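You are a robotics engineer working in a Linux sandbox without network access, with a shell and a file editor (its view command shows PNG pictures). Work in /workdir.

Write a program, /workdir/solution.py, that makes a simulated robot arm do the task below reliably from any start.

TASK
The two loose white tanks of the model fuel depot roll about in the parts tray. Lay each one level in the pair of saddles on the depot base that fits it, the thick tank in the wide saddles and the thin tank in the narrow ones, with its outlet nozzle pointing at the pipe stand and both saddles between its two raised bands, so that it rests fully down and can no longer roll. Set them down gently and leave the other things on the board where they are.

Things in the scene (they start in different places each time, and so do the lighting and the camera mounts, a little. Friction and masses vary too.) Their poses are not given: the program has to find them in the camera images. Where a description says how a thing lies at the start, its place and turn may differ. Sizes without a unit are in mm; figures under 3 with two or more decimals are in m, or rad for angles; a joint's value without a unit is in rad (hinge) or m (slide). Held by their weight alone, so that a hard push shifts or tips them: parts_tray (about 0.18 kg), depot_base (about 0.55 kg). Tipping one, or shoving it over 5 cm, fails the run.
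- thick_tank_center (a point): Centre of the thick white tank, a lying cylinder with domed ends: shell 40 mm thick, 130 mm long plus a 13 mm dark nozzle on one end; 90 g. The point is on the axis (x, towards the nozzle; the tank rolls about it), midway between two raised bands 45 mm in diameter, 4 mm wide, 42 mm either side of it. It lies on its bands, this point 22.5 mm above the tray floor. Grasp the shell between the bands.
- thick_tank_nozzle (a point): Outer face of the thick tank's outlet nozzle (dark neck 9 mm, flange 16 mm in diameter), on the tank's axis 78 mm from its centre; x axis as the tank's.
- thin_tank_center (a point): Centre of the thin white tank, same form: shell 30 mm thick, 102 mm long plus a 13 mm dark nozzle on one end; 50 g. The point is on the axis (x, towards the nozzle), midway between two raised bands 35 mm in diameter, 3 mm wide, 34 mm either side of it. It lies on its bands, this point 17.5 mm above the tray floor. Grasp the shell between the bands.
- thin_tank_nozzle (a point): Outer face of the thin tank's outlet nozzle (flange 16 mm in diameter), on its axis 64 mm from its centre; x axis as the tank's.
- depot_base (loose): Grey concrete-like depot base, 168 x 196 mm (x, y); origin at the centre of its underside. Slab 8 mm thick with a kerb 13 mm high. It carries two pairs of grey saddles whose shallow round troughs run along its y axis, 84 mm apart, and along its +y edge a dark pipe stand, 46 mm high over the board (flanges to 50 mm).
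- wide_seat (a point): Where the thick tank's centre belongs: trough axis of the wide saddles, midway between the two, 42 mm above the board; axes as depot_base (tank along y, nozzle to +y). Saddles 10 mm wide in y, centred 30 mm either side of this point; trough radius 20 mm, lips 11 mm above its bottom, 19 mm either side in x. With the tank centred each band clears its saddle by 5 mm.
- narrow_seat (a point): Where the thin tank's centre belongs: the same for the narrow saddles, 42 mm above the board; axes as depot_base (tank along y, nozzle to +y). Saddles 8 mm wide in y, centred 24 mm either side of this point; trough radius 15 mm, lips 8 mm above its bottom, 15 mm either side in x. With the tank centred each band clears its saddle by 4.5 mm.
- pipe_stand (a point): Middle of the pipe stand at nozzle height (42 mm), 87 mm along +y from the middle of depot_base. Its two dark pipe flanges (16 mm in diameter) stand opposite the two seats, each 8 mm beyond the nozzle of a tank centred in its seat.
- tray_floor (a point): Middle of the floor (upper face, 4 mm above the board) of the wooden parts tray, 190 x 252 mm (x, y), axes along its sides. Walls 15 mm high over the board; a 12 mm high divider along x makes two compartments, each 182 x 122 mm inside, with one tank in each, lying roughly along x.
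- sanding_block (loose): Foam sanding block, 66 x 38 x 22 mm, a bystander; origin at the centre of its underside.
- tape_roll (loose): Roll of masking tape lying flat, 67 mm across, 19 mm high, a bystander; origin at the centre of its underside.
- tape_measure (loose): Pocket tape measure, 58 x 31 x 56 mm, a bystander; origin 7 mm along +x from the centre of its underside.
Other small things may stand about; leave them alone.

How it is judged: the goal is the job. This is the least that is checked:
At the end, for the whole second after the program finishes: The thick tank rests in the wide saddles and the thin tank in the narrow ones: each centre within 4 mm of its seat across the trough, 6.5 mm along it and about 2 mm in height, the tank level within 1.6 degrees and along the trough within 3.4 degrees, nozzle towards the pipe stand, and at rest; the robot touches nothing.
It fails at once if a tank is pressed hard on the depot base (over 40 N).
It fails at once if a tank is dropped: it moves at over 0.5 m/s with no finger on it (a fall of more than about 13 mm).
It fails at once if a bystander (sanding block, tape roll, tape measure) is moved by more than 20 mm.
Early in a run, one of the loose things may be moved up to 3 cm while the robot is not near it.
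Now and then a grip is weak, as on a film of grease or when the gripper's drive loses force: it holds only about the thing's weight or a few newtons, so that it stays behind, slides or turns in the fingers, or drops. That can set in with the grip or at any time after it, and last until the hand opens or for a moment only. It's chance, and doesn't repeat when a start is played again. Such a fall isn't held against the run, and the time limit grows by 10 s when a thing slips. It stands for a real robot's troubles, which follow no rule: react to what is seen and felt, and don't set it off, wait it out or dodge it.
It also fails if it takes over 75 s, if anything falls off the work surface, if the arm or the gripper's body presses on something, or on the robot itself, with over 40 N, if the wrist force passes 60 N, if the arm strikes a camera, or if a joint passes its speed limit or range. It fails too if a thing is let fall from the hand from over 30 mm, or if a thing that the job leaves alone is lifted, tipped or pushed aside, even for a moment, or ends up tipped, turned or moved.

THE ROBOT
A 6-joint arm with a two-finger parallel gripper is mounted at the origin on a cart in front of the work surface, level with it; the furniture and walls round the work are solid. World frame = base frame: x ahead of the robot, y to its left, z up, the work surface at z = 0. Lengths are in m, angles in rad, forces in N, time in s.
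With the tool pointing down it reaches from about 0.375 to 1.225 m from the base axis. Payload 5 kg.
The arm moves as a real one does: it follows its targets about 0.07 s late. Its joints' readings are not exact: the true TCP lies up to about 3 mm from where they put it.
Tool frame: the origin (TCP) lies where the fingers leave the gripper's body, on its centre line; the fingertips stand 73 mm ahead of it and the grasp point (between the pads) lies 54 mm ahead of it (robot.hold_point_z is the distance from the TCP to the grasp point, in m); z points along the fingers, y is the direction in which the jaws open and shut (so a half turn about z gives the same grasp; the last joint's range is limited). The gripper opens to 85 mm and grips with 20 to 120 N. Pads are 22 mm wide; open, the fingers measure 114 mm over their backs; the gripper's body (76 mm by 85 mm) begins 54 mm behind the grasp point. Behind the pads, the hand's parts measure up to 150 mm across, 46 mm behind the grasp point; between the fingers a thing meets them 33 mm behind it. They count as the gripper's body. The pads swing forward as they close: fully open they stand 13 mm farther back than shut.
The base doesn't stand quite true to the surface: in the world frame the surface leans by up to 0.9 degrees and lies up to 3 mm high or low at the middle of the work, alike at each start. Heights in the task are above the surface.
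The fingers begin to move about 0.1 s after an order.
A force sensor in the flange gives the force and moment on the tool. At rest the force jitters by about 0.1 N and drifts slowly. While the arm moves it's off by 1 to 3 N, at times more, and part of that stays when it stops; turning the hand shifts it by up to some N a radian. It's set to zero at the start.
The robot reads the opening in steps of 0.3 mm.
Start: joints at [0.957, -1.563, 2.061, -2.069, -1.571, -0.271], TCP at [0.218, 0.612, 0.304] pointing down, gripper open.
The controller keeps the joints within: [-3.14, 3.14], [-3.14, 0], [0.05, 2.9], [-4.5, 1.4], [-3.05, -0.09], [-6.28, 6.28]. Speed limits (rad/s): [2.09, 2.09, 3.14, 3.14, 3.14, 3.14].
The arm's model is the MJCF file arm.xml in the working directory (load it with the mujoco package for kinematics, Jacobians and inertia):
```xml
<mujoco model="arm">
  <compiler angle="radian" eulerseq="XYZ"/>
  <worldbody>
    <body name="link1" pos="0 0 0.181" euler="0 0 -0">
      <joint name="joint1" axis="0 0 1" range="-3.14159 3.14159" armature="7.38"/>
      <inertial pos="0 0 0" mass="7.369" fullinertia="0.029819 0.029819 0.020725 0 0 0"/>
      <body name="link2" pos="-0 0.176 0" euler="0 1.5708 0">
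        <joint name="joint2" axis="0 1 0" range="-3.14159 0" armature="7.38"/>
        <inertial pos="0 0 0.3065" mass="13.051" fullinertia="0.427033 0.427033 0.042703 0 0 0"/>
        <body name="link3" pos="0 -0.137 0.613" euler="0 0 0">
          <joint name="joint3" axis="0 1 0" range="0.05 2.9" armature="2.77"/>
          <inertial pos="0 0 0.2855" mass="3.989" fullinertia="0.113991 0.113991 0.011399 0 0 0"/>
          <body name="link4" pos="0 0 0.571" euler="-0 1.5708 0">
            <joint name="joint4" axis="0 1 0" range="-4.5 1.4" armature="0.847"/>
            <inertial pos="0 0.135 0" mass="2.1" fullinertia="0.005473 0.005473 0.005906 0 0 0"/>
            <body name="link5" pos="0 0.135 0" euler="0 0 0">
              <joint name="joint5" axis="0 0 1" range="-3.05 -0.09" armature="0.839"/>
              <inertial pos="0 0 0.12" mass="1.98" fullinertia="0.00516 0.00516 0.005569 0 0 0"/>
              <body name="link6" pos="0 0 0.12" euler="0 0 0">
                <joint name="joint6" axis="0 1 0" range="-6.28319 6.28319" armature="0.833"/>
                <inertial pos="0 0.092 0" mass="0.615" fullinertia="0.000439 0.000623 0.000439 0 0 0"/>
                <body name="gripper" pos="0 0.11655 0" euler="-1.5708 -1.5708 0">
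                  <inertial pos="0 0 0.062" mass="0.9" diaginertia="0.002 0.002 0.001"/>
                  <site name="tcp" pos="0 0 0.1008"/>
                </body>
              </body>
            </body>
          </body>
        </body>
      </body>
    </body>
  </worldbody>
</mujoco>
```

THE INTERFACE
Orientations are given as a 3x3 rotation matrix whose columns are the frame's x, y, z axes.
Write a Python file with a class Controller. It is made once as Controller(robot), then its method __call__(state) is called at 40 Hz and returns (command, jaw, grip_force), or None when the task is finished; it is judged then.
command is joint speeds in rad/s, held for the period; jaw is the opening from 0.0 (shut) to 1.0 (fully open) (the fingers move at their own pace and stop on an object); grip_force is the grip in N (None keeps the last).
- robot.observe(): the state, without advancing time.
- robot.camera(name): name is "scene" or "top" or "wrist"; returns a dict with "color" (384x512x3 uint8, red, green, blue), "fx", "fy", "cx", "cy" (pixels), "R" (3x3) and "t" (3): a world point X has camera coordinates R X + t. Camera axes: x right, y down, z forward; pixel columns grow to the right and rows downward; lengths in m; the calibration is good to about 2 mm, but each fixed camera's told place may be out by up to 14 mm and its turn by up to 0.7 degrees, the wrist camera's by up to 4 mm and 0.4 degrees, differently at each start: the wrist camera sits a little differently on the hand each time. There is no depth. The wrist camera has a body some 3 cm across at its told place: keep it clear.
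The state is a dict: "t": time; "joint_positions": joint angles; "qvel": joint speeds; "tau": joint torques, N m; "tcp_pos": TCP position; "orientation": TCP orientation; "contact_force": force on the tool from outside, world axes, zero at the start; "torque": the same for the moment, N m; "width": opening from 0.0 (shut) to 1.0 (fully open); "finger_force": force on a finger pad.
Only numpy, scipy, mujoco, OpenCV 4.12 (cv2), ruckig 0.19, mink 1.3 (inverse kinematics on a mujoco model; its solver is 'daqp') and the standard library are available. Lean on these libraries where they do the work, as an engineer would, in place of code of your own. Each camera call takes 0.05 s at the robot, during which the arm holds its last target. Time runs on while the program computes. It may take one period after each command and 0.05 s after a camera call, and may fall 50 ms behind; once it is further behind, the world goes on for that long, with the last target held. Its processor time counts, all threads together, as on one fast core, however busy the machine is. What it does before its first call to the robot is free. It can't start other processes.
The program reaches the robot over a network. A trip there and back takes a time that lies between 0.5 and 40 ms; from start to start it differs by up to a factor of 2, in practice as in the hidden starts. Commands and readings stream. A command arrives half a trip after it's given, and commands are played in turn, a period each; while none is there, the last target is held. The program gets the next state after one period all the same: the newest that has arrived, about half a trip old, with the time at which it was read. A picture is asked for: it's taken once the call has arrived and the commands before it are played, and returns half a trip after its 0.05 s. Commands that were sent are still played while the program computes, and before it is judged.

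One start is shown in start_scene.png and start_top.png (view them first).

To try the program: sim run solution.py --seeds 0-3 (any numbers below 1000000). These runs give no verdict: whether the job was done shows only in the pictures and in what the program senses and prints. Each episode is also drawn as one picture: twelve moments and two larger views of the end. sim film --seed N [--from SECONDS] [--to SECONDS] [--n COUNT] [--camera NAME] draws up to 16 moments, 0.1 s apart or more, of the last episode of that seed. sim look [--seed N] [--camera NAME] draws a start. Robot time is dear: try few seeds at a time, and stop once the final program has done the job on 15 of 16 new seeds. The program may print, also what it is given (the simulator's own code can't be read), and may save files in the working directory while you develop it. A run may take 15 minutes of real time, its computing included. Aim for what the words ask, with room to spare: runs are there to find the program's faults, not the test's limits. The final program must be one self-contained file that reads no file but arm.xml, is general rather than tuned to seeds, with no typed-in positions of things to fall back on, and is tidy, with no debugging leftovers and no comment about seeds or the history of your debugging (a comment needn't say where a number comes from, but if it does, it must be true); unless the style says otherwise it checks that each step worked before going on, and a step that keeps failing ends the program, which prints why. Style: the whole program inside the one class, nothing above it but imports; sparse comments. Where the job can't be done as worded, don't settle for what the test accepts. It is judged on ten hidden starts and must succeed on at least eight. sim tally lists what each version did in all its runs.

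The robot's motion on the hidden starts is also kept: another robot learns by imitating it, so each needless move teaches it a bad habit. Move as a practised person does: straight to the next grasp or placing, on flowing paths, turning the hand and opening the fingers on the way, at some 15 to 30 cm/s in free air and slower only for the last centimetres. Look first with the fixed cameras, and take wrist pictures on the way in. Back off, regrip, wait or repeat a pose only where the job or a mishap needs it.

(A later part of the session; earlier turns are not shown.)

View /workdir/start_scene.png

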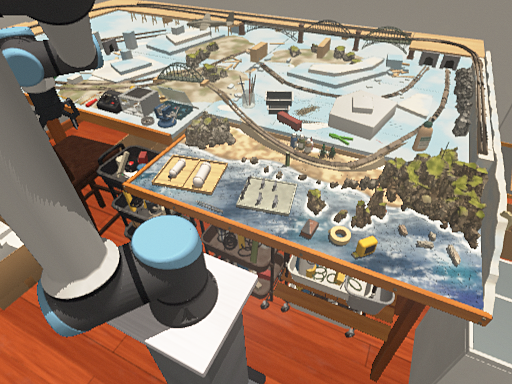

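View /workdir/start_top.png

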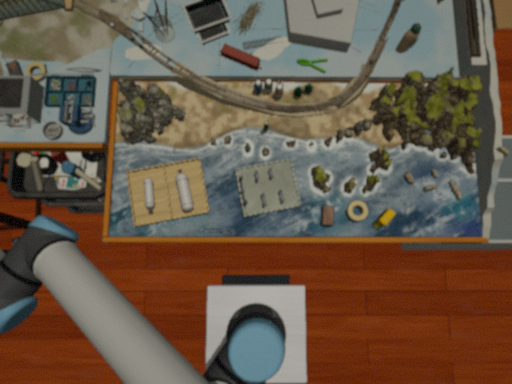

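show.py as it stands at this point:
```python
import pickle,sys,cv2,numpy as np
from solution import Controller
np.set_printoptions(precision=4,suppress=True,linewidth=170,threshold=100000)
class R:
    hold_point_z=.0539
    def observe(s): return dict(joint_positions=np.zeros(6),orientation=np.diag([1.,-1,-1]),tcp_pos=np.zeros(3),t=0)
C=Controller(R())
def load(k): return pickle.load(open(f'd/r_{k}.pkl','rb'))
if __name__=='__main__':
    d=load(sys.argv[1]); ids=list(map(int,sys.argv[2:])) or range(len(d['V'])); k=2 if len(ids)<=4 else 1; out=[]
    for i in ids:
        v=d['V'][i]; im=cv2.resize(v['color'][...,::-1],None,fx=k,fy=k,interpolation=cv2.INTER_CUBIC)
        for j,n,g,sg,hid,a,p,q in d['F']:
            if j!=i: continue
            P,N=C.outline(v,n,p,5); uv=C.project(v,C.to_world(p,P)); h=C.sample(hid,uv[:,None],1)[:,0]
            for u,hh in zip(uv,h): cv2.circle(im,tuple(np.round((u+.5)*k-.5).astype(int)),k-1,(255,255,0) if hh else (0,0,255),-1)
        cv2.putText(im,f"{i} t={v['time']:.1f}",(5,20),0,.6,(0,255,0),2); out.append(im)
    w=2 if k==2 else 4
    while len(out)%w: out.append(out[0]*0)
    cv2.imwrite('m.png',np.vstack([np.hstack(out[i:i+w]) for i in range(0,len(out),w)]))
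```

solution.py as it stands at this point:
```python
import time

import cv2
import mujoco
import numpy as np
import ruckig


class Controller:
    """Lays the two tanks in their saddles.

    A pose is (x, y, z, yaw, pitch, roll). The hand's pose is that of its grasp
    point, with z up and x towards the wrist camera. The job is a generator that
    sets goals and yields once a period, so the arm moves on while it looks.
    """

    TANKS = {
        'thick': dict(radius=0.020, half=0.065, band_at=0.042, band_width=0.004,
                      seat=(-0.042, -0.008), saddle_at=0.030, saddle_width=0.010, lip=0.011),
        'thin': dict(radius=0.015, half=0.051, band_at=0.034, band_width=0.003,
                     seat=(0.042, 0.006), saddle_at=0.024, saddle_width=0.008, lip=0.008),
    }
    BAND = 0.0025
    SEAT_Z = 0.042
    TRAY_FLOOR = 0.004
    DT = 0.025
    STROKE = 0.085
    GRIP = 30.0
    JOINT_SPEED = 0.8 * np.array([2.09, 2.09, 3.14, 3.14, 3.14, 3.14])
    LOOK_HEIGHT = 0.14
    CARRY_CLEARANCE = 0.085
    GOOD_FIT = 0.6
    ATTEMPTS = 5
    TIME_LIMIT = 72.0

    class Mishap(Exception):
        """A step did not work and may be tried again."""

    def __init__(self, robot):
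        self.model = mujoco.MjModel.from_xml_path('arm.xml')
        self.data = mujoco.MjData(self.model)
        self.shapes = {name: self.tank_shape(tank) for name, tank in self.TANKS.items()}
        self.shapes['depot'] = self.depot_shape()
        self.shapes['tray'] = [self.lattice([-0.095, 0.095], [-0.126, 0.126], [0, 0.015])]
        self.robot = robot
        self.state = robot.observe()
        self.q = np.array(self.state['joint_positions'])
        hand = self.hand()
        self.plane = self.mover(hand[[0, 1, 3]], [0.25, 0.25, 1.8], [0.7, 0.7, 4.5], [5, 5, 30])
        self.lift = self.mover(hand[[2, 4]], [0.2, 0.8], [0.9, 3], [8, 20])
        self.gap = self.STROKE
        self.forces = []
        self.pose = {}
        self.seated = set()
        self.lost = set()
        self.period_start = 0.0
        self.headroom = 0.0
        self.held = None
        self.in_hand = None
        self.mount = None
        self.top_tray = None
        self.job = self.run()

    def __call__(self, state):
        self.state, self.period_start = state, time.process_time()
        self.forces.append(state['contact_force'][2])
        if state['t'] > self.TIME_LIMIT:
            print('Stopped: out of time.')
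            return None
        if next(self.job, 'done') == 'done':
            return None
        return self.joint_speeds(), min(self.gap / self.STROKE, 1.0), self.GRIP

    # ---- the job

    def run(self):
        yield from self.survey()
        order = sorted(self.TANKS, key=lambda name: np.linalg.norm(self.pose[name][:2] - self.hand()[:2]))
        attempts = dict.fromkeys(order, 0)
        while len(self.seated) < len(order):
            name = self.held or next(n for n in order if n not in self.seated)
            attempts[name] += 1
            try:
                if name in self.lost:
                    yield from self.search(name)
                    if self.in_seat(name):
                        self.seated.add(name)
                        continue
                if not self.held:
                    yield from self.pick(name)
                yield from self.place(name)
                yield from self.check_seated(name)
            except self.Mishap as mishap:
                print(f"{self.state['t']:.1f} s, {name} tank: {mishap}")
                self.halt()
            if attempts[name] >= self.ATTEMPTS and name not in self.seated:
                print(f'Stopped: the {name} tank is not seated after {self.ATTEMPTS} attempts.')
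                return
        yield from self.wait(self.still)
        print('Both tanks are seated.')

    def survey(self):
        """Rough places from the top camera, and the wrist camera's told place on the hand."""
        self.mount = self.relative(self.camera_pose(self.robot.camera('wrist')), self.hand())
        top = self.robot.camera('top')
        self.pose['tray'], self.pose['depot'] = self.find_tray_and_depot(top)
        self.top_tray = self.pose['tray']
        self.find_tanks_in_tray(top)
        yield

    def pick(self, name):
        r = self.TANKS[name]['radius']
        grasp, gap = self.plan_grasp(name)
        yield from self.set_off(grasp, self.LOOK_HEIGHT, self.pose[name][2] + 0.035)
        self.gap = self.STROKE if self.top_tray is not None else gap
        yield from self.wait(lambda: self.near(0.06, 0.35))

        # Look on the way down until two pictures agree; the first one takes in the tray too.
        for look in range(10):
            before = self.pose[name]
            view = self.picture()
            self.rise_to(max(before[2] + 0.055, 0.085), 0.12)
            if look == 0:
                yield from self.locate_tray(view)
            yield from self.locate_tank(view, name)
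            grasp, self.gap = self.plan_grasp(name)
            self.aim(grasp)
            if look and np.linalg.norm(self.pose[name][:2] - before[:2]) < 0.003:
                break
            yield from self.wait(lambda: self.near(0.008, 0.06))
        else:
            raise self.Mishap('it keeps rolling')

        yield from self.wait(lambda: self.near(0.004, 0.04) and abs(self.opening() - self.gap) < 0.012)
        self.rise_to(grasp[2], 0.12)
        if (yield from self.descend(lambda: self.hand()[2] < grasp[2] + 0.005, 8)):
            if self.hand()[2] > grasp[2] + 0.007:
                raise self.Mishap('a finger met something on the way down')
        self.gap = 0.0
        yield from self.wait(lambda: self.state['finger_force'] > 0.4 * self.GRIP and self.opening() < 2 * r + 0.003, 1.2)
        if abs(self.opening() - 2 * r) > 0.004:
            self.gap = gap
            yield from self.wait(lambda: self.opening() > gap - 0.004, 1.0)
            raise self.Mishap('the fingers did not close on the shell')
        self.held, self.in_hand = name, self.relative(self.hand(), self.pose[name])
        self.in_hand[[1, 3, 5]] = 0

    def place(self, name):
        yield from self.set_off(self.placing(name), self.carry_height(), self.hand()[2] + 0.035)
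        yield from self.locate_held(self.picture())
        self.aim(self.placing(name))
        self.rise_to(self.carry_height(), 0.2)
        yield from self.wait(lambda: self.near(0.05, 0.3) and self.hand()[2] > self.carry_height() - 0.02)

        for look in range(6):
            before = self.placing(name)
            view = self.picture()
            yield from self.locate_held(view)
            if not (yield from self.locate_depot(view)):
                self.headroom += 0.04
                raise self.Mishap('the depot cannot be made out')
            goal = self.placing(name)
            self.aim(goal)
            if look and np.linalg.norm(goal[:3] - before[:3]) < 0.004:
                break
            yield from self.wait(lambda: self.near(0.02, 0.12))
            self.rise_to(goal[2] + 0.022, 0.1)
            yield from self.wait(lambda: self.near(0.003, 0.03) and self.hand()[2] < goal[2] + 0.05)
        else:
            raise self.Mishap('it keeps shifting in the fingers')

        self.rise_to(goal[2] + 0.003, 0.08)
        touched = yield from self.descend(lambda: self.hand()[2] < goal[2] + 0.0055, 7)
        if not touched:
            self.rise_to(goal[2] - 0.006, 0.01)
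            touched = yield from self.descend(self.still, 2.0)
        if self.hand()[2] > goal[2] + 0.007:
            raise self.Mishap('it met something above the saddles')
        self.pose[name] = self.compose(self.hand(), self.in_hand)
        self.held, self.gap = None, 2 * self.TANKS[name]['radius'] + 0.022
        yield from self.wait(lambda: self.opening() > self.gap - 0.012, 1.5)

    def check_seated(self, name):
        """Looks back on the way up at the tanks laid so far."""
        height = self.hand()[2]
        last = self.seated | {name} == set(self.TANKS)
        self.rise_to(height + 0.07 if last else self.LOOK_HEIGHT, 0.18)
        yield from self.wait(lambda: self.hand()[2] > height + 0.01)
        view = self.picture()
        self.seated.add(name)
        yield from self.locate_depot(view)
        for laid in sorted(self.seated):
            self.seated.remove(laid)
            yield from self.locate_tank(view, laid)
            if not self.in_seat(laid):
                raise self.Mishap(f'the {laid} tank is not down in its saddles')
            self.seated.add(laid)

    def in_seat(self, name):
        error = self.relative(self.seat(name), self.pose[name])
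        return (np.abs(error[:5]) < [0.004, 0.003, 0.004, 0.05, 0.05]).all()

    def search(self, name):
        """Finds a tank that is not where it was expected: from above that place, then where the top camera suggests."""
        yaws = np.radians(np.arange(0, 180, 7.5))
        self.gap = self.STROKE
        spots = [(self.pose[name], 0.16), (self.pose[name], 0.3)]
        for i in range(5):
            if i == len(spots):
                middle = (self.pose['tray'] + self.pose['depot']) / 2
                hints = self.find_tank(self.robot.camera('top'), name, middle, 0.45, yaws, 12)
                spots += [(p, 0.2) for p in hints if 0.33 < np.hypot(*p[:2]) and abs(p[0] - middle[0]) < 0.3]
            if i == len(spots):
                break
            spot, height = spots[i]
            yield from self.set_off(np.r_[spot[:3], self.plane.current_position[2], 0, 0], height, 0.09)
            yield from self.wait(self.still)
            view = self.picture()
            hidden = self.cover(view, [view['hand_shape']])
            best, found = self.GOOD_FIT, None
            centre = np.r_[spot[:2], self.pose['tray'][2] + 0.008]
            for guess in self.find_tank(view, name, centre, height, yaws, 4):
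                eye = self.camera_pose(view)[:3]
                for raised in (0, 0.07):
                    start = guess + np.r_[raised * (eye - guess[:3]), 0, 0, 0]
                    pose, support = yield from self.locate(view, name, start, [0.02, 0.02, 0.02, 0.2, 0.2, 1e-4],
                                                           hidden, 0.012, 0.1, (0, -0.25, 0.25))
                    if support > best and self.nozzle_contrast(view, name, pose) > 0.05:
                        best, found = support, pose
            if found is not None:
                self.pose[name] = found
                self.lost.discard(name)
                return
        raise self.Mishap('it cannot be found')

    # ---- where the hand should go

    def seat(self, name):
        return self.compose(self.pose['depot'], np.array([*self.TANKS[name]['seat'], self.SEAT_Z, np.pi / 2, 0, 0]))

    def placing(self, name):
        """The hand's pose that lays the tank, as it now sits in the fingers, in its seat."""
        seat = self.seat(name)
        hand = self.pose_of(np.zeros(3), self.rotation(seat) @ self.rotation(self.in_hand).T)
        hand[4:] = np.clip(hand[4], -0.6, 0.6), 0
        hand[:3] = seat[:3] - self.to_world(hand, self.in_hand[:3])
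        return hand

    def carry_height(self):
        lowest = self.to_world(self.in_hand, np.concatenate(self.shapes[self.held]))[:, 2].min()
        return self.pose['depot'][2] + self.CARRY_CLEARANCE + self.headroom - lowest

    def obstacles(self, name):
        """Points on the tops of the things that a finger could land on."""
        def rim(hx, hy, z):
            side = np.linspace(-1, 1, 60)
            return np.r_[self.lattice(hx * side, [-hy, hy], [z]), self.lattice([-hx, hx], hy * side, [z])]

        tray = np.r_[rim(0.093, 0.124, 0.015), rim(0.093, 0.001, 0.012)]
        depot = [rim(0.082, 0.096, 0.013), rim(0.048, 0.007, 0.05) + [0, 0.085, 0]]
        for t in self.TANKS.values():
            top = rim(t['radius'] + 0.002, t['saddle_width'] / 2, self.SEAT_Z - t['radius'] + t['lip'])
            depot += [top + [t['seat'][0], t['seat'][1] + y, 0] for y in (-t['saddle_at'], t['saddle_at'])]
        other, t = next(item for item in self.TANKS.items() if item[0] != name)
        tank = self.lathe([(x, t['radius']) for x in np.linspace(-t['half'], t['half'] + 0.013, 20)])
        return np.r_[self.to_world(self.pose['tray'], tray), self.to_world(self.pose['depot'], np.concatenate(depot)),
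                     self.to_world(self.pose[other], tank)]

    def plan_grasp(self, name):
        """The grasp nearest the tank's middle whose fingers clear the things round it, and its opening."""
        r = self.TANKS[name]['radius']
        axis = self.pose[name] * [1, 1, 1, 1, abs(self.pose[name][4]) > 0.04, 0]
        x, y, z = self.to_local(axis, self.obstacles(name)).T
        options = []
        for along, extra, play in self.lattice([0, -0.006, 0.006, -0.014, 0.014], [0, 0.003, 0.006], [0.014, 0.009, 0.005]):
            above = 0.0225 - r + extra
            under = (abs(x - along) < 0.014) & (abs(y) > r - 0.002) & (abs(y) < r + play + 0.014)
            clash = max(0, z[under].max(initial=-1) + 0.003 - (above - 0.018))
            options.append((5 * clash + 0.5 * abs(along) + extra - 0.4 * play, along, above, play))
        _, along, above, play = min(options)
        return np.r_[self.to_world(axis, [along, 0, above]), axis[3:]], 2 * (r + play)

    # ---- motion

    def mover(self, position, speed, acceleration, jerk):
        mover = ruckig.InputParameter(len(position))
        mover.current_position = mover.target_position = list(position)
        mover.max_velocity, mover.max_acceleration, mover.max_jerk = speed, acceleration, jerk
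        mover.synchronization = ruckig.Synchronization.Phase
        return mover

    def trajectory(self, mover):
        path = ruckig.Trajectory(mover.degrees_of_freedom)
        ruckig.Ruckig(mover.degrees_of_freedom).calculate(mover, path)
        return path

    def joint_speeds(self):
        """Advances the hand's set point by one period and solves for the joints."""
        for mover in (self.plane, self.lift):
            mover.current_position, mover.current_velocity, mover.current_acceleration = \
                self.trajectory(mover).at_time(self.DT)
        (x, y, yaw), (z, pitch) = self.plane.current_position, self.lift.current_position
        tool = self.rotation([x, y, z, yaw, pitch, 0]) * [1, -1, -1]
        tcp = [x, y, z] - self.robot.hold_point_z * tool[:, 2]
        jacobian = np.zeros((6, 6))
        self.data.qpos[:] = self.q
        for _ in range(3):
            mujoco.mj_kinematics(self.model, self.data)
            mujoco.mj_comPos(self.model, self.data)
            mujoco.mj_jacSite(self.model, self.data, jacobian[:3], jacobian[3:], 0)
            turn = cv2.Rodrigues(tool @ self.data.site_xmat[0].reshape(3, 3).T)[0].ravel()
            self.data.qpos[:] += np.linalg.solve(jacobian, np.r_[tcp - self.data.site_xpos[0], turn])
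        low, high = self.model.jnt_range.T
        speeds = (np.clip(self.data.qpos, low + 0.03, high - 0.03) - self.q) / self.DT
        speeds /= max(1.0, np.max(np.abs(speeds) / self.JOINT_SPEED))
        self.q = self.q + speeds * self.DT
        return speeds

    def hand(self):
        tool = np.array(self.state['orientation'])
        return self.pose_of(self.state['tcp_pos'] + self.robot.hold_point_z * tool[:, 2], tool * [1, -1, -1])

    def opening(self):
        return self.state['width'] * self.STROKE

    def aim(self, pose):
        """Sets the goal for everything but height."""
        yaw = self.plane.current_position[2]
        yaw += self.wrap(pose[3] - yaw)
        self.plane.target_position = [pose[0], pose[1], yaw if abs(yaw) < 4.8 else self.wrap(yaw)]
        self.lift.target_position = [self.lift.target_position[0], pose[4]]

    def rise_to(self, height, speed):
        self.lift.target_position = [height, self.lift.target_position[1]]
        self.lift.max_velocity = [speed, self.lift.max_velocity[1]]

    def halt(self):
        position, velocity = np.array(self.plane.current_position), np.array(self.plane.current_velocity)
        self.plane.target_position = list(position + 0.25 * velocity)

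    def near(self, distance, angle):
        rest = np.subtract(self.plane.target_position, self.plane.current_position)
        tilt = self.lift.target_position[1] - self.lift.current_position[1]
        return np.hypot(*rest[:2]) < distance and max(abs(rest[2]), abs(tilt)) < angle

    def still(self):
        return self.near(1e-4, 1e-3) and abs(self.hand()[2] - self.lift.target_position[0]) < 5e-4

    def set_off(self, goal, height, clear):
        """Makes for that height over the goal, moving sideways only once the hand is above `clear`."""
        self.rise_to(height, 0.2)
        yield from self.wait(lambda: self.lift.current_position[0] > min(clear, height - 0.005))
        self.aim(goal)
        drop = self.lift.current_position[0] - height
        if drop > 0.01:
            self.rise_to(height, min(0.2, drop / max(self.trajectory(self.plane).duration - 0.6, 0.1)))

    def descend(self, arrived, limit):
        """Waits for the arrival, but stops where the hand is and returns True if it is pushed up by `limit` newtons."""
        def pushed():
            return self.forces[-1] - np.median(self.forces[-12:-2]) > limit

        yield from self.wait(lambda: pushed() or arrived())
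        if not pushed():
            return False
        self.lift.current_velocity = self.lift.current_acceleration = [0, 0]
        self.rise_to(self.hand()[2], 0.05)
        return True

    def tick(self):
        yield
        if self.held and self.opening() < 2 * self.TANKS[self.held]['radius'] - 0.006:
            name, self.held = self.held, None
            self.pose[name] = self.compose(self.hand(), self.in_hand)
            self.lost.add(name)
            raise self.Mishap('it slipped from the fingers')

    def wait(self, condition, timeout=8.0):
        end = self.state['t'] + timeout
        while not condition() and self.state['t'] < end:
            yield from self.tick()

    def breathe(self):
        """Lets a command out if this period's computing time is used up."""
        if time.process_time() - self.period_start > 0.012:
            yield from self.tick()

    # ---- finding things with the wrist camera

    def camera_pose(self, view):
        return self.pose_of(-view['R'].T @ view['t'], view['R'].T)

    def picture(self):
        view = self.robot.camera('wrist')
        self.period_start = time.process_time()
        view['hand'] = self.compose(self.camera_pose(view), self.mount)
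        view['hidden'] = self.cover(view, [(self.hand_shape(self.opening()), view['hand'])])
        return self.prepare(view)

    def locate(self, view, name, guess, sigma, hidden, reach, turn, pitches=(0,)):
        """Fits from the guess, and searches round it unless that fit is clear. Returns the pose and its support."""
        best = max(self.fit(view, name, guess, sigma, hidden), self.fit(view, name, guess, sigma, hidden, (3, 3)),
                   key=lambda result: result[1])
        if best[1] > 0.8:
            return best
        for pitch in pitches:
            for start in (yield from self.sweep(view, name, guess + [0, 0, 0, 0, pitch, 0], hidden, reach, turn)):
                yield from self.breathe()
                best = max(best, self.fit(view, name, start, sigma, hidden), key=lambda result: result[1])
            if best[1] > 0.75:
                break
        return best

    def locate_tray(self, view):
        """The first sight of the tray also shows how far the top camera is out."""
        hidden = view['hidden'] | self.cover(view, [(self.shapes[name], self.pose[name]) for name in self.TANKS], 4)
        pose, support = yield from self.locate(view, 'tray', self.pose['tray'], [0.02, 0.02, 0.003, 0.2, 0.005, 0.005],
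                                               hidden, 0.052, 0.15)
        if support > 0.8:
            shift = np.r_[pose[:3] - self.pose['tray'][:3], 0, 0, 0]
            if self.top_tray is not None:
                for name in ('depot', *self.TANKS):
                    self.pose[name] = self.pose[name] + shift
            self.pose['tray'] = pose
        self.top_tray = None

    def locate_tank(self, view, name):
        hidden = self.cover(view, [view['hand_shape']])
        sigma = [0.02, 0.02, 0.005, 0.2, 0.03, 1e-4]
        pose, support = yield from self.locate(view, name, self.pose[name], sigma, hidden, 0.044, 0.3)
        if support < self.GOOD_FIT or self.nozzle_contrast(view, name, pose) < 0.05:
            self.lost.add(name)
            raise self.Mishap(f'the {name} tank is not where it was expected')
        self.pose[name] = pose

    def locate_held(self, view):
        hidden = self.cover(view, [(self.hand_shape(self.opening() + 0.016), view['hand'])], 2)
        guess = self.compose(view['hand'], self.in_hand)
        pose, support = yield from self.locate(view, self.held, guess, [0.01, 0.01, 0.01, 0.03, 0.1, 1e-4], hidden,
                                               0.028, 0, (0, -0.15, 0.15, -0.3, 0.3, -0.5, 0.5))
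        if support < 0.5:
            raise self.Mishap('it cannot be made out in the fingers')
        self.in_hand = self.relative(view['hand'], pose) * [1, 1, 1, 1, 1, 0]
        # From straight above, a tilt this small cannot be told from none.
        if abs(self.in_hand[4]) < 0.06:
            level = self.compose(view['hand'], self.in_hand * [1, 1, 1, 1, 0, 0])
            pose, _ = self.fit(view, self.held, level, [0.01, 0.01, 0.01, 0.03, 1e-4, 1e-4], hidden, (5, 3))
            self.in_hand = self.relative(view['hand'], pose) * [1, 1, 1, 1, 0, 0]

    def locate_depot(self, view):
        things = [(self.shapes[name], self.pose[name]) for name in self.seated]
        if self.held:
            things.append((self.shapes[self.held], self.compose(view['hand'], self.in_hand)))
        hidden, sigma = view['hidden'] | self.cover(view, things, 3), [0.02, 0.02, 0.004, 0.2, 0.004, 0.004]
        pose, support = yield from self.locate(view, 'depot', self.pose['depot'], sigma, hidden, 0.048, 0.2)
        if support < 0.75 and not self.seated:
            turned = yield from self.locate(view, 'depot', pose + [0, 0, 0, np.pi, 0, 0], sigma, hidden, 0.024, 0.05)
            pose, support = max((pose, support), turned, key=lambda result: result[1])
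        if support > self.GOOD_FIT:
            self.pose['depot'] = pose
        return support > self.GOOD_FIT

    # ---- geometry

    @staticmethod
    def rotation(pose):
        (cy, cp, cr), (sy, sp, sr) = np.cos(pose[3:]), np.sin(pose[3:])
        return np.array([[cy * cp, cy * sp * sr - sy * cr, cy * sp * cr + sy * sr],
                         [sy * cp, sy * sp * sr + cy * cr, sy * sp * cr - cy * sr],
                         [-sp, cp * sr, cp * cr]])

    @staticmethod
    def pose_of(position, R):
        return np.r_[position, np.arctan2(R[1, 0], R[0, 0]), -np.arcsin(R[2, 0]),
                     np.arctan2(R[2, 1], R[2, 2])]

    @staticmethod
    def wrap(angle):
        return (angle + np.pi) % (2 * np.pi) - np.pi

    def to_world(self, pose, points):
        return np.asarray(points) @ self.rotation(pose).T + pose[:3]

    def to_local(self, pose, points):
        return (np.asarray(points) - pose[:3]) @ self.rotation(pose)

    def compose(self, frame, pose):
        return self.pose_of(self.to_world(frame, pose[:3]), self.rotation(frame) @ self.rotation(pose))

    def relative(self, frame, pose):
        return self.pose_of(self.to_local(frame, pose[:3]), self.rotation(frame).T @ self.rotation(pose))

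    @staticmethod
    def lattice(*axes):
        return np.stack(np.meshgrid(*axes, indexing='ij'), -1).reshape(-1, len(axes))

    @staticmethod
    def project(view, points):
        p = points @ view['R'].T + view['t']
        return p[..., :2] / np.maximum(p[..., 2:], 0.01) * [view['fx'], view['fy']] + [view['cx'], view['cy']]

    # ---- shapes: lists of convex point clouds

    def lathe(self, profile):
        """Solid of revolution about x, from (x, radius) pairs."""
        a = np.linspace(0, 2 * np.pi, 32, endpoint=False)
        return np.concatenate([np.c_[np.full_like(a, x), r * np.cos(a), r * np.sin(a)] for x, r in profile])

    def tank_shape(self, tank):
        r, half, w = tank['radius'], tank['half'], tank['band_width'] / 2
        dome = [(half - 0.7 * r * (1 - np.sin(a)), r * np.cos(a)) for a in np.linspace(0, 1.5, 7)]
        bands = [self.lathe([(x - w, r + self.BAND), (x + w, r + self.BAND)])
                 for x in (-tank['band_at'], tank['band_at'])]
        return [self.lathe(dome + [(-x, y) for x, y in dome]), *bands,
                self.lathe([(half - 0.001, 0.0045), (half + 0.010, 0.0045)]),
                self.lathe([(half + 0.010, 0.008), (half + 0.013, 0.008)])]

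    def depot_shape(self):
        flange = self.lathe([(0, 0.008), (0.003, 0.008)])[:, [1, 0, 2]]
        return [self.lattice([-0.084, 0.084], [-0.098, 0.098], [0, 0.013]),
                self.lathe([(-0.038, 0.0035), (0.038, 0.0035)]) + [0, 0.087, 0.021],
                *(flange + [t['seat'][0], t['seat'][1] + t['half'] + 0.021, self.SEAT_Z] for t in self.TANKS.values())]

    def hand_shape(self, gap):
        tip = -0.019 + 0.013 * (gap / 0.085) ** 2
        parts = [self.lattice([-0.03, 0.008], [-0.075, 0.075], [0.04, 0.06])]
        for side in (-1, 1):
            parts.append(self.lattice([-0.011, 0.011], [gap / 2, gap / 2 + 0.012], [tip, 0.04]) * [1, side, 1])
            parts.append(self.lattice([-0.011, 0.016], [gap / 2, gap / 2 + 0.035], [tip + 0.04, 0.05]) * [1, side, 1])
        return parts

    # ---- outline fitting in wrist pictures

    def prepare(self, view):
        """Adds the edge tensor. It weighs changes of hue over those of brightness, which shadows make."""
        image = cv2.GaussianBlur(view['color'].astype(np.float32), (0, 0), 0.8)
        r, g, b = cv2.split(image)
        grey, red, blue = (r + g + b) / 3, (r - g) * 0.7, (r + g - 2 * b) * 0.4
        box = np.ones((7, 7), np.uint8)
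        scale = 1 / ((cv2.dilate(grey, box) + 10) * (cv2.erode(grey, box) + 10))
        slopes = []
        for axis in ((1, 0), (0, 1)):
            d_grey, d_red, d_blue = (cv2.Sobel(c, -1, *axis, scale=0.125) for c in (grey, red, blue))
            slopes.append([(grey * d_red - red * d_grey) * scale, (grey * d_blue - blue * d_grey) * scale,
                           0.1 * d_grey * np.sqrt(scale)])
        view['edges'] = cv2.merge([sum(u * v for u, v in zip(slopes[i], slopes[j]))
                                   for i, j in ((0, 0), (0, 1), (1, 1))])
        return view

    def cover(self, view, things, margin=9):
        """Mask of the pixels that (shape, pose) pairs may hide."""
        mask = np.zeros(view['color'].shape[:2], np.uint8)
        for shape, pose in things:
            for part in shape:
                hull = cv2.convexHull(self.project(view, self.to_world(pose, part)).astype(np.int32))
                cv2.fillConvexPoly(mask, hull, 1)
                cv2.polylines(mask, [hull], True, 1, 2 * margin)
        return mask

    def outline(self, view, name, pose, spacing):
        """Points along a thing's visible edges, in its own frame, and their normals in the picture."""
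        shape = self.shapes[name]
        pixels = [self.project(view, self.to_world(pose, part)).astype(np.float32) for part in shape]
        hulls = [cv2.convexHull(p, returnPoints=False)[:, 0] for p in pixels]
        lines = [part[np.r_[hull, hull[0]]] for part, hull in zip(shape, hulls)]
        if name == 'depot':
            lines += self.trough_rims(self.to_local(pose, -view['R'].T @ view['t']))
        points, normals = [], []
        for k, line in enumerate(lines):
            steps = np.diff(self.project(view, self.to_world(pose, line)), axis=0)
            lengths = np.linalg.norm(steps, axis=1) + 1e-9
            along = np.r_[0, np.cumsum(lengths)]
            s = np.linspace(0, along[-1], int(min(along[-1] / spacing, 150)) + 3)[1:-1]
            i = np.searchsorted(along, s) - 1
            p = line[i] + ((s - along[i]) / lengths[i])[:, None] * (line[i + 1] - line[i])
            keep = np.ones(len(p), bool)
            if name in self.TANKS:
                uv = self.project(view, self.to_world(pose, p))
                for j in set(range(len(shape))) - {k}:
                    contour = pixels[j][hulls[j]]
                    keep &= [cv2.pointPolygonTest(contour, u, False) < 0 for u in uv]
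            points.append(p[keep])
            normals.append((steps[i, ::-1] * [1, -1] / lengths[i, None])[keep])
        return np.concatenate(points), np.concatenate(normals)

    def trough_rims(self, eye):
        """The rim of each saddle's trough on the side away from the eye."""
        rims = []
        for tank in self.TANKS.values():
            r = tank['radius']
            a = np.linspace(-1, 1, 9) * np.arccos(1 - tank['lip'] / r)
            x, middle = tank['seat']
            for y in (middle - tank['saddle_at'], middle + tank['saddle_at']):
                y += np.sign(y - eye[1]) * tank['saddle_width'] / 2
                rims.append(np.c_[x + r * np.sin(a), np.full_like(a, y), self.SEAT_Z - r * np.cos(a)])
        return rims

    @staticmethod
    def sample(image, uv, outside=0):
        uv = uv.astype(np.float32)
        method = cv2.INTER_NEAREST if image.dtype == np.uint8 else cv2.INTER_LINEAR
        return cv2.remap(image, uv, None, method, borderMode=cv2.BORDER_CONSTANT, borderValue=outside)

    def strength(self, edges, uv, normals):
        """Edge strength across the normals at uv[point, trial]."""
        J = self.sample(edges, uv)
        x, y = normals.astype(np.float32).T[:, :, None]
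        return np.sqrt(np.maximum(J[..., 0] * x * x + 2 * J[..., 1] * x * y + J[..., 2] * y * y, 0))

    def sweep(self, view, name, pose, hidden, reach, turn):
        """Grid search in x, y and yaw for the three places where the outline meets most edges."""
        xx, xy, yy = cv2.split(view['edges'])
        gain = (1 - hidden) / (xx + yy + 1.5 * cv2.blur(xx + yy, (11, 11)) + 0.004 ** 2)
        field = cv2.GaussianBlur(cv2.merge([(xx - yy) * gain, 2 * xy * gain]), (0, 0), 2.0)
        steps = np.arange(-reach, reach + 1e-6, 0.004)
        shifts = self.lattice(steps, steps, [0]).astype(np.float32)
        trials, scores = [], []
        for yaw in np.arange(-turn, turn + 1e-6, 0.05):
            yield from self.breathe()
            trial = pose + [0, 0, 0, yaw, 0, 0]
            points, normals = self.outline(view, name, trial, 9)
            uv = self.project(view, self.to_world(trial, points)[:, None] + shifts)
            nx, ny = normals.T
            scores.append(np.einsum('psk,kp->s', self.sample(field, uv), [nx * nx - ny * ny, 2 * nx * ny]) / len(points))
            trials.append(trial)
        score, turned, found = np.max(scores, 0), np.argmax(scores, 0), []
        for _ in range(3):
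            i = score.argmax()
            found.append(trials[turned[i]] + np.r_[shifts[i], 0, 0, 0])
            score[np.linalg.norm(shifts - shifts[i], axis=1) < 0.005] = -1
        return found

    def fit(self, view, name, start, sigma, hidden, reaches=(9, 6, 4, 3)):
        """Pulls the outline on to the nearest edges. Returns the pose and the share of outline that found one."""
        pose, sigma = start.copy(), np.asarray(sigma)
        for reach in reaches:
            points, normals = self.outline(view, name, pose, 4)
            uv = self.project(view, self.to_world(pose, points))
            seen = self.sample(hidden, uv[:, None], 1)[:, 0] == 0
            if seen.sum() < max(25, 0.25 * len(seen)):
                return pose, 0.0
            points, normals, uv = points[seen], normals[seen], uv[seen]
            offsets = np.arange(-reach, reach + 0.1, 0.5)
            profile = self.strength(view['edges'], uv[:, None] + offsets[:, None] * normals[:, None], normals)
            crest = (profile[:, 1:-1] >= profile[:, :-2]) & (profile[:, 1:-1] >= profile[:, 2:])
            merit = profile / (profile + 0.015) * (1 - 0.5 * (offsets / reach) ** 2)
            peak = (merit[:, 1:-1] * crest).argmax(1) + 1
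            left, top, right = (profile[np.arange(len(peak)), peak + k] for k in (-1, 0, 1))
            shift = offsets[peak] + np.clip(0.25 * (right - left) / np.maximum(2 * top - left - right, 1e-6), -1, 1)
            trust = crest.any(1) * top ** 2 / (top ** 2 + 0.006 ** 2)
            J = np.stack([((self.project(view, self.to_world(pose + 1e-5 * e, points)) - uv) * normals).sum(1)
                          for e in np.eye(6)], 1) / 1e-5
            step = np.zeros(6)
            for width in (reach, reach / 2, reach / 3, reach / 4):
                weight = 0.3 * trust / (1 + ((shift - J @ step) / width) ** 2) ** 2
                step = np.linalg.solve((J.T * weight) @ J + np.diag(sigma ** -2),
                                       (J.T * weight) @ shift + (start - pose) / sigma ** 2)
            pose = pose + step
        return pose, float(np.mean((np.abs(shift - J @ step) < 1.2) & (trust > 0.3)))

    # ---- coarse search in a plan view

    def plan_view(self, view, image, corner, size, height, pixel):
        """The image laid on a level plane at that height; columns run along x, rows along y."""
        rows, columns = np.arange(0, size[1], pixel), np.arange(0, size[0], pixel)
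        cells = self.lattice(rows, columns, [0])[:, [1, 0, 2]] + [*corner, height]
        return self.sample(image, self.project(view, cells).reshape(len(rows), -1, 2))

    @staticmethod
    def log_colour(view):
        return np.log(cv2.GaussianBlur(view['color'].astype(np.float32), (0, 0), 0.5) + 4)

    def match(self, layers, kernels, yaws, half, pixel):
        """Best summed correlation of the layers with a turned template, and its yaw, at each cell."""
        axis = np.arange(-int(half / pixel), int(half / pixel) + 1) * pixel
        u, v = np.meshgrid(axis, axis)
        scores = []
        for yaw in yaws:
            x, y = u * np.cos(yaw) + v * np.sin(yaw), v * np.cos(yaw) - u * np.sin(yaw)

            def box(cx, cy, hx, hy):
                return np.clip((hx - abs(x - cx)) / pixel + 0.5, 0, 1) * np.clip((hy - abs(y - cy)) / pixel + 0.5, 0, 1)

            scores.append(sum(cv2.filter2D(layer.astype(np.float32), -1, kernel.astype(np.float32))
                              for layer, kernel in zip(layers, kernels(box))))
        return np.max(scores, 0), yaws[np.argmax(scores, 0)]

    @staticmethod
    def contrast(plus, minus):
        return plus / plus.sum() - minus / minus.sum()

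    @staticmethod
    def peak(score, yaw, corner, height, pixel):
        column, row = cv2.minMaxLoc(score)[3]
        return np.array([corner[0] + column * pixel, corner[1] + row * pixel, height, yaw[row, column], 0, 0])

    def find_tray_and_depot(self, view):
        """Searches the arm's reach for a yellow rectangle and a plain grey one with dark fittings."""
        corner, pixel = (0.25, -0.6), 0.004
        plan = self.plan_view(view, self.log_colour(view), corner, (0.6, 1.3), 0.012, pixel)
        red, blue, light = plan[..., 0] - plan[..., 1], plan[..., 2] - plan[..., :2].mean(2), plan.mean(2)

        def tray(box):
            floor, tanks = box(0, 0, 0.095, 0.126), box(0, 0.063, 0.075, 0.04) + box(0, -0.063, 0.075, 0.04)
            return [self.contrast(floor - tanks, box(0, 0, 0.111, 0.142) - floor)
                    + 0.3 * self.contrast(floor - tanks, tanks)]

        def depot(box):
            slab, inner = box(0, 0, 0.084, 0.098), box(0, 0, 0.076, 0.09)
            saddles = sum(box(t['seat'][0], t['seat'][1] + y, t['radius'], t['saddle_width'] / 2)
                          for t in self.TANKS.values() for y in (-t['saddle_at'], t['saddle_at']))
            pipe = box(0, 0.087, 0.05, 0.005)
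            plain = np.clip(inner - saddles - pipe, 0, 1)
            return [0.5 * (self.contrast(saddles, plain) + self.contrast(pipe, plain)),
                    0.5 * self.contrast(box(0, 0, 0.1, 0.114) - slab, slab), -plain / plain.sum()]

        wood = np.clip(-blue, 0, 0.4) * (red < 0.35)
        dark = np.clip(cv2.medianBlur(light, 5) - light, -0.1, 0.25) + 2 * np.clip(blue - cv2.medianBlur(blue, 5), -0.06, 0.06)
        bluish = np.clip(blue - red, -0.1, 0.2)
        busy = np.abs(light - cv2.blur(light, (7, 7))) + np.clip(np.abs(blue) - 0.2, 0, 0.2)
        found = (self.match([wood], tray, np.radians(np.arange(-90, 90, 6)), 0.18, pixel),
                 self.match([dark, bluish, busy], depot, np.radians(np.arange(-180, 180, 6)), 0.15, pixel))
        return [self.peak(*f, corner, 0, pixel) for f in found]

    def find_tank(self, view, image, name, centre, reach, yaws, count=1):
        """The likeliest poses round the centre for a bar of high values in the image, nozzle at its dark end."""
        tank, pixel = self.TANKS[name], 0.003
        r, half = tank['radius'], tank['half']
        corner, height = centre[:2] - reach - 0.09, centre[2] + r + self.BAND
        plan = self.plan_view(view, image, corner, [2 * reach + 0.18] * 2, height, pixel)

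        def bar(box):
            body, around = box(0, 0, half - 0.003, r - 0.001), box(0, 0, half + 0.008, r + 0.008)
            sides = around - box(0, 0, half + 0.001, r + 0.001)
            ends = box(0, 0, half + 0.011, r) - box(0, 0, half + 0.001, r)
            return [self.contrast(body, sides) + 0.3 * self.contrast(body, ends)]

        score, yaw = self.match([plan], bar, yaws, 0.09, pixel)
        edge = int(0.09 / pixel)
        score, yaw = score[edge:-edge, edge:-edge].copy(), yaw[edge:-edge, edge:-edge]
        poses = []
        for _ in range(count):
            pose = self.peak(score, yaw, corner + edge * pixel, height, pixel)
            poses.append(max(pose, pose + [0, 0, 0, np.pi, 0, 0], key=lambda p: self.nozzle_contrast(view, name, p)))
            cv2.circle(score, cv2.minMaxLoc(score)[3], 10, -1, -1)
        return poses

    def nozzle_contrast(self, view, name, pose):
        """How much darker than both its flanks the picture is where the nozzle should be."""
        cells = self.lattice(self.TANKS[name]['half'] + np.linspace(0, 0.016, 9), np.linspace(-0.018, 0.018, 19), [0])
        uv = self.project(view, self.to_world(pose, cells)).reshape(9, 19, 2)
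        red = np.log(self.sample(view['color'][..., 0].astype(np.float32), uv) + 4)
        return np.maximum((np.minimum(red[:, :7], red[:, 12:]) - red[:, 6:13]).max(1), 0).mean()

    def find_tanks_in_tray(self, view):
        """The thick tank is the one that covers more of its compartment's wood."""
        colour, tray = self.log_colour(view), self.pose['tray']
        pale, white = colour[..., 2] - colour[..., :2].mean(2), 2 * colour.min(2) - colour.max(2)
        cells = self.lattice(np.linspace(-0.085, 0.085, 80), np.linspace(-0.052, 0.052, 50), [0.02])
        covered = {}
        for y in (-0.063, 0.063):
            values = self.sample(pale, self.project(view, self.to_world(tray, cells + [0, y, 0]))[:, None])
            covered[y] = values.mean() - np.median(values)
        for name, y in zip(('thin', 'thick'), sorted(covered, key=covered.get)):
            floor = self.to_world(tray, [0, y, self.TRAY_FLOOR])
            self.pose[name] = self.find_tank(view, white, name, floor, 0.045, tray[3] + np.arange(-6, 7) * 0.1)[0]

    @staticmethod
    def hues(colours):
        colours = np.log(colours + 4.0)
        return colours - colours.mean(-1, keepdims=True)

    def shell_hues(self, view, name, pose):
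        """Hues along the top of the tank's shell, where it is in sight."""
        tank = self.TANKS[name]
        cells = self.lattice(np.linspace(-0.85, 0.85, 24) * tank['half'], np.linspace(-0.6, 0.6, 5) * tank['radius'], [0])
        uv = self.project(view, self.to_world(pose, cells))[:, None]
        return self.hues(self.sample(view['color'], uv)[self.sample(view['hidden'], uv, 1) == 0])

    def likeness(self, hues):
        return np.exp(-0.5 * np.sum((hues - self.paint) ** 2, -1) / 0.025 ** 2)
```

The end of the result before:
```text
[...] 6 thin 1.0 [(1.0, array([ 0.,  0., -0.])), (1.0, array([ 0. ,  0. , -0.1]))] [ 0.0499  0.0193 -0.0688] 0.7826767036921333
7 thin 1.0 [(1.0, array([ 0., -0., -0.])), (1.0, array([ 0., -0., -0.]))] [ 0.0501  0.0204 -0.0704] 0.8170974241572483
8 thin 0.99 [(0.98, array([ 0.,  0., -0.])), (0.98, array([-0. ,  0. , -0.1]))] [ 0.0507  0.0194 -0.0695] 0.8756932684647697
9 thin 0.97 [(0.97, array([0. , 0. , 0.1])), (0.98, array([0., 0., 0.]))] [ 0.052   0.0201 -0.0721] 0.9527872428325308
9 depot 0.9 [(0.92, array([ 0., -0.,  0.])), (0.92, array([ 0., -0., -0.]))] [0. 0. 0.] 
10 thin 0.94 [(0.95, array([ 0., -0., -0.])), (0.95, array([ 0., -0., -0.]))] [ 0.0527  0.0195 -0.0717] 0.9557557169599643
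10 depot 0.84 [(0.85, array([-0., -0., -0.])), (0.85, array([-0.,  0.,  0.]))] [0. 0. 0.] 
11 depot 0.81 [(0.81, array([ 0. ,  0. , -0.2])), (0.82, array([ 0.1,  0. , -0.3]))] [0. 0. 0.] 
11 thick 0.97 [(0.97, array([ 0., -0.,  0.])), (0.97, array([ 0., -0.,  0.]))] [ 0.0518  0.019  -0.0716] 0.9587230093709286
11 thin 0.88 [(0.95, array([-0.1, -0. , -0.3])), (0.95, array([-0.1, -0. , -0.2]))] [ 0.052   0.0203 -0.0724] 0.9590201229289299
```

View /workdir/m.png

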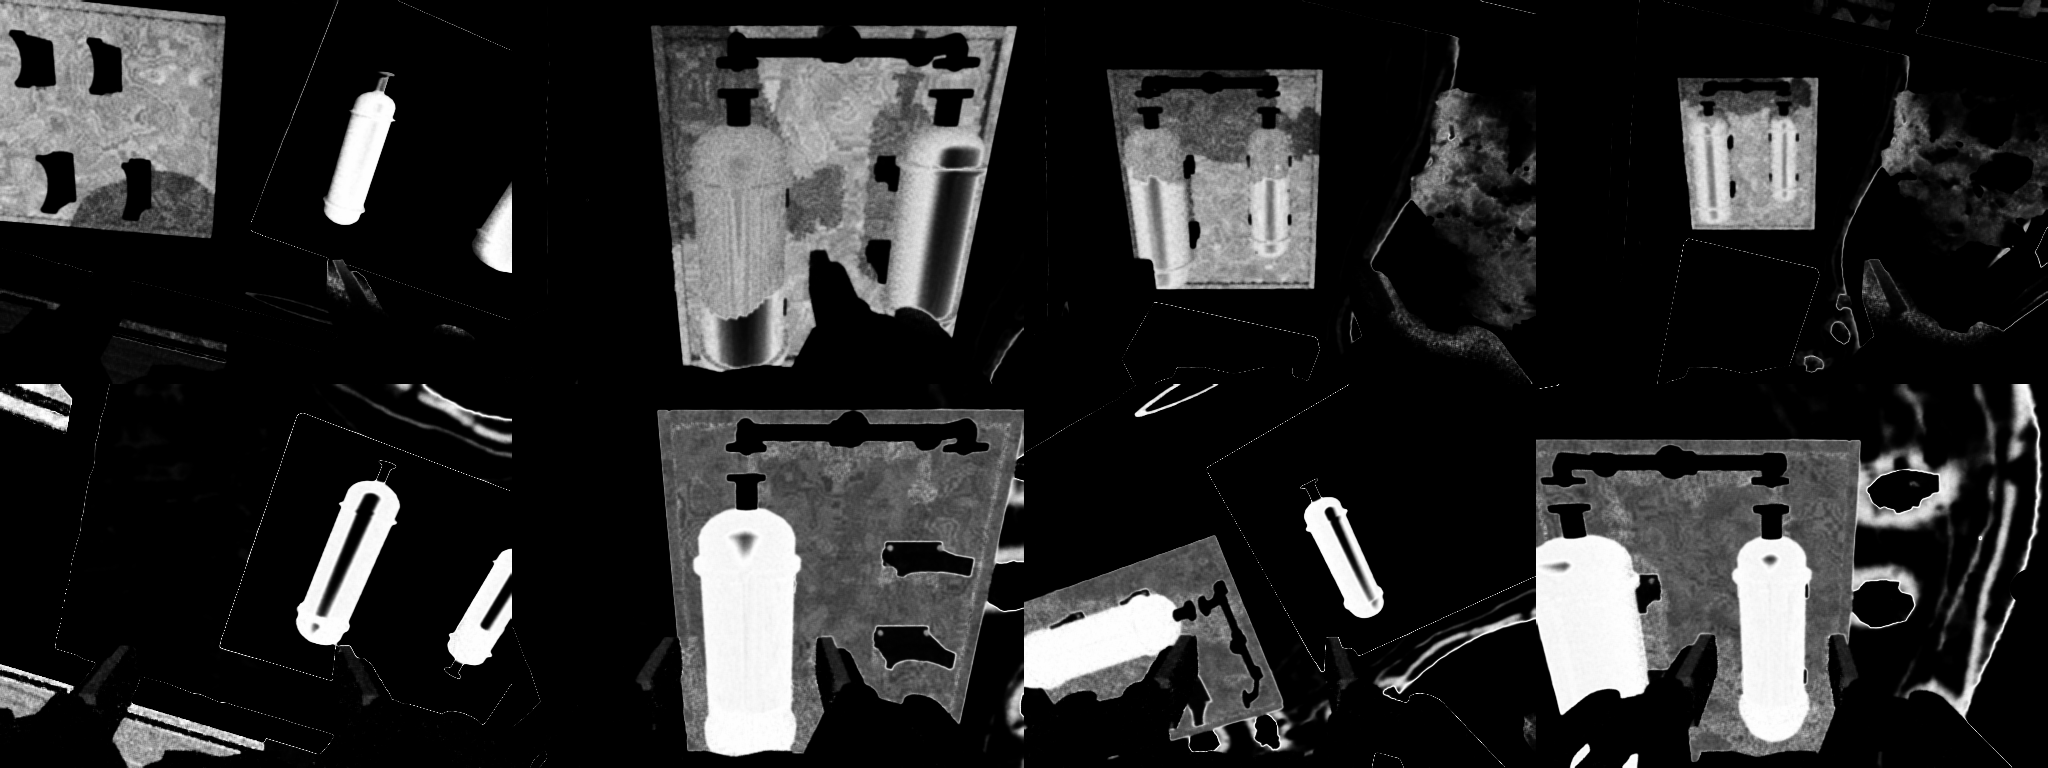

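```bash
cd /workdir; python - <<'E'
s=open('solution.py').read()
def rep(a,b):
    global s
    assert s.count(a)==1,(a,s.count(a)); s=s.replace(a,b)
a=s.index("    def search("); b=s.index("    # ---- where the hand")
s=s[:a]+'''    def search(self, name):
        """Looks for a lost tank from above its last known place, then where the top camera sees something new."""
        self.gap = self.STROKE
        for spot, height in self.search_spots(name):
            yield from self.set_off(np.r_[spot[:3], self.plane.current_position[2], 0, 0], height, 0.09)
            yield from self.wait(self.still)
            if (yield from self.spot_tank(self.picture(), name, spot, height)):
                self.lost.discard(name)
                return
        raise self.Mishap('it cannot be found')

    def search_spots(self, name):
        yield self.pose[name], 0.16
        yield self.pose[name], 0.3
        top = self.robot.camera('top')
        change = np.abs(self.log_colour(top) - self.log_colour(self.first_top)).max(2)
        image = self.whiteness(top, self.top_paint) * np.clip(change / 0.2, 0, 1)
        middle = (self.pose['tray'] + self.pose['depot']) / 2
        hints = self.find_tank(top, image, name, middle, 0.45, np.radians(np.arange(0, 180, 10)), 15)
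        for hint in [p for p in hints if abs(p[0] - middle[0]) < 0.2][:3]:
            yield hint, 0.22

'''+s[b:]
a=s.index("    def locate_tank"); b=s.index("    def locate_held")
s=s[:a]+'''    def locate_tank(self, view, name):
        pose, support = yield from self.locate(view, name, self.pose[name], [0.02, 0.02, 0.005, 0.2, 0.03, 1e-4],
                                               view['hidden'], 0.044, 0.3)
        if support < self.GOOD_FIT or not self.looks_like_tank(view, name, pose):
            self.lost.add(name)
            raise self.Mishap(f'the {name} tank is not where it was expected')
        self.pose[name] = pose
        self.paint = np.median(self.shell_hues(view, name, pose), 0)

    def spot_tank(self, view, name, centre, reach):
        """Looks all round the centre for the tank, lying any way on the board or on something."""
        floor, eye = self.pose['tray'][2], self.camera_pose(view)[:3]
        image = self.whiteness(view, self.paint) * (1 - view['hidden'])
        guesses = self.find_tank(view, image, name, np.r_[centre[:2], floor], reach, np.radians(np.arange(0, 180, 7.5)), 4)
        starts = [self.pose[name]] + [guess + np.r_[(eye - guess[:3]) * raised / eye[2], turn, 0, 0]
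                                      for guess in guesses for raised in (0, 0.022) for turn in (0, np.pi)]
        best = 0.7
        for start in starts:
            if best > 0.9 or self.painted_share(view, name, start) < 0.4:
                continue
            pose, support = yield from self.locate(view, name, start, [0.02, 0.02, 0.02, 0.2, 0.2, 1e-4], view['hidden'],
                                                   0.02, 0.1, (0, -0.25, 0.25))
            if support > best and 0.008 < pose[2] - floor < 0.08 and self.looks_like_tank(view, name, pose):
                best, self.pose[name] = support, pose
        return best > 0.7

'''+s[b:]
a=s.index("    @staticmethod\n    def hues")
s=s[:a]+'''    # ---- a tank's colours

    @staticmethod
    def hues(colours):
        colours = np.log(colours + np.float32(4))
        return colours - colours.mean(-1, keepdims=True)

    @staticmethod
    def likeness(hues, paint):
        return np.exp(-0.5 * np.sum((hues - paint) ** 2, -1) / 0.05 ** 2)

    def whiteness(self, view, paint):
        colours = cv2.blur(view['color'].astype(np.float32), (3, 3))
        return self.likeness(self.hues(colours), paint) * np.sqrt(colours.mean(2) / 255)

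    def shell_hues(self, view, name, pose):
        """Hues along the tank's shell, where it is in sight."""
        tank = self.TANKS[name]
        cells = self.lattice(np.linspace(-0.85, 0.85, 20) * tank['half'], np.linspace(-0.6, 0.6, 5) * tank['radius'], [0])
        uv = self.project(view, self.to_world(pose, cells))[:, None]
        return self.hues(self.sample(view['color'], uv)[self.sample(view['hidden'], uv, 1) == 0])

    def painted_share(self, view, name, pose):
        hues = self.shell_hues(view, name, pose)
        return self.likeness(hues, self.paint).mean() if len(hues) > 35 else 0.0

    def looks_like_tank(self, view, name, pose):
        return self.painted_share(view, name, pose) > 0.5 and self.nozzle_contrast(view, name, pose) > 0.05

'''
a=s.index("    def nozzle_contrast"); b=s.index("    def find_tanks_in_tray")
s=s[:a]+s[b:]+s[a:b].rstrip()+"\n"
rep("""        top = self.robot.camera('top')
        self.pose['tray'], self.pose['depot'] = self.find_tray_and_depot(top)
        self.top_tray = self.pose['tray']
        self.find_tanks_in_tray(top)
""","""        top = self.first_top = self.robot.camera('top')
        top['hidden'] = self.cover(top, [])
        self.pose['tray'], self.pose['depot'] = self.find_tray_and_depot(top)
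        self.find_tanks_in_tray(top)
        self.paint = self.top_paint = np.median(self.shell_hues(top, 'thick', self.pose['thick']), 0)
""")
rep("        self.top_tray = None\n        self.job","        self.first_top = self.top_paint = self.paint = None\n        self.tray_seen = False\n        self.job")
rep("self.gap = self.STROKE if self.top_tray is not None else gap","self.gap = gap")
rep("if self.top_tray is not None:","if not self.tray_seen:")
rep("""            self.pose['tray'] = pose
        self.top_tray = None""","""            self.pose['tray'] = pose
        self.tray_seen = True""")
open('solution.py','w').write(s)
E
cat > t6.py <<'E'
from show import *
import time
def run(g):
    try:
        while 1: next(g)
    except StopIteration as e: return e.value
import glob
for key,f in (('s1a',1),(13598,0)):
    d=load(key); C.state={}
    for v in d['V']: v['hidden']=C.cover(v,[v['hand_shape']]); C.prepare(v)
    i,n,g,s,h,a,p,q=d['F'][1]; C.paint=np.median(C.shell_hues(d['V'][0],n,p),0); C.pose['tray']=d['F'][0][6]
    top=pickle.load(open(sorted(glob.glob('d/p0*'))[f],'rb'))['top']; top['hidden']=C.cover(top,[]); keep=C.pose['tray']
    C.pose['tray'],_=C.find_tray_and_depot(top); C.find_tanks_in_tray(top); print('paint',C.paint,np.median(C.shell_hues(top,'thick',C.pose['thick']),0),np.median(C.shell_hues(top,'thin',C.pose['thin']),0)); C.pose['tray']=keep
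    for v in d['V']:
        if v['i'] in (2,3,4,8,9,10): continue
        for n in C.TANKS:
            C.pose[n]=np.zeros(6); t=time.process_time()
            r=run(C.spot_tank(v,n,v['hand'],max(v['hand'][2],.16)))
            print(v['i'],n,r,np.round(C.pose[n]*1000) if r else '',round(time.process_time()-t,2),end=' | ')
        print()
E
python t6.py
```

```text
paint [ 0.0943  0.044  -0.1387] [ 0.0585  0.047  -0.1066] [ 0.0587  0.0472 -0.1062]
0 thick False  1.5 | 0 thin True [476. 147.  22.  91.   2.  -0.] 0.06 | 
1 thick True [492.  10.  27. -78.   4.  -0.] 0.06 | 1 thin True [476. 147.  21.  89.  30.  -0.] 0.06 | 
5 thick False  1.71 | 5 thin True [ 503.  346.   41. 1779.   20.    0.] 0.09 | 
6 thick True [ 491.    9.   27. 6204.    4.   -0.] 0.06 | 6 thin False  1.3 | 
7 thick True [ 491.    9.   26. 6202.   21.    0.] 0.06 | 7 thin False  1.43 | 
11 thick False  1.88 | 11 thin False  1.58 | 
12 thick True [ 421.  315.   31. 1694. -197.    0.] 1.4 | 12 thin False  1.27 | 
13 thick True [ 424.  314.   30. 8092.  124.   -0.] 1.18 | 13 thin False  1.16 | 
14 thick True [ 390.  364.   41. 4896. -282.    0.] 1.11 | 14 thin False  1.17 | 
15 thick True [ 382.  404.   48. 4931.  181.    0.] 0.95 | 15 thin False  1.16 | 
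16 thick False  0.36 | 16 thin False  0.34 | 
17 thick True [ 421.  315.   32. 1685. -214.    0.] 1.23 | 17 thin False  1.21 | 
18 thick True [ 424.  314.   32. 8091.  111.   -0.] 1.08 | 18 thin False  1.18 | 
19 thick True [ 390.  364.   41. 4897. -282.    0.] 1.19 | 19 thin False  1.21 | 
20 thick False  0.68 | 20 thin False  1.25 | 
21 thick False  0.21 | 21 thin False  0.82 | 
22 thick False  0.58 | 22 thin False  1.32 | 
23 thick False  1.29 | 23 thin False  1.17 | 
24 thick False  1.05 | 24 thin False  1.29 | 
25 thick False  1.45 | 25 thin False  1.22 | 
26 thick False  1.24 | 26 thin False  1.34 | 
27 thick False  0.72 | 27 thin False  1.07 | 
28 thick False  1.36 | 28 thin False  1.24 | 
29 thick False  1.3 | 29 thin False  1.29 | 
30 thick False  0.56 | 30 thin True [ 353.  606.   17. 4638.   -1.   -0.] 0.59 | 
31 thick False  1.12 | 31 thin False  1.31 | 
paint [ 0.0485  0.0201 -0.069 ] [ 0.0315  0.0208 -0.0537] [ 0.0187  0.0188 -0.0371]
0 thick True [477. 284.  25.  30.  31.   0.] 0.06 | 0 thin False  1.45 | 
1 thick True [475. 286.  24.  44.  18.  -0.] 0.06 | 1 thin True [ 485.  160.   21. 3155.  -17.   -0.] 0.09 | 
5 thick True [ 456.  -34.   42. 1452.   17.   -0.] 1.41 | 5 thin False  1.57 | 
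6 thick True [ 461.  -33.   40. 1453.    3.   -0.] 0.5 | 6 thin True [ 490.  161.   20. 3171.   21.    0.] 0.06 | 
7 thick False  1.5 | 7 thin True [ 490.  162.   19. 3169.   20.    0.] 0.06 | 
11 thick True [ 457.  -35.   43. 1466.   33.   -0.] 1.38 | 11 thin True [ 541.  -31.   42. 1451.   28.   -0.] 0.61 |
```

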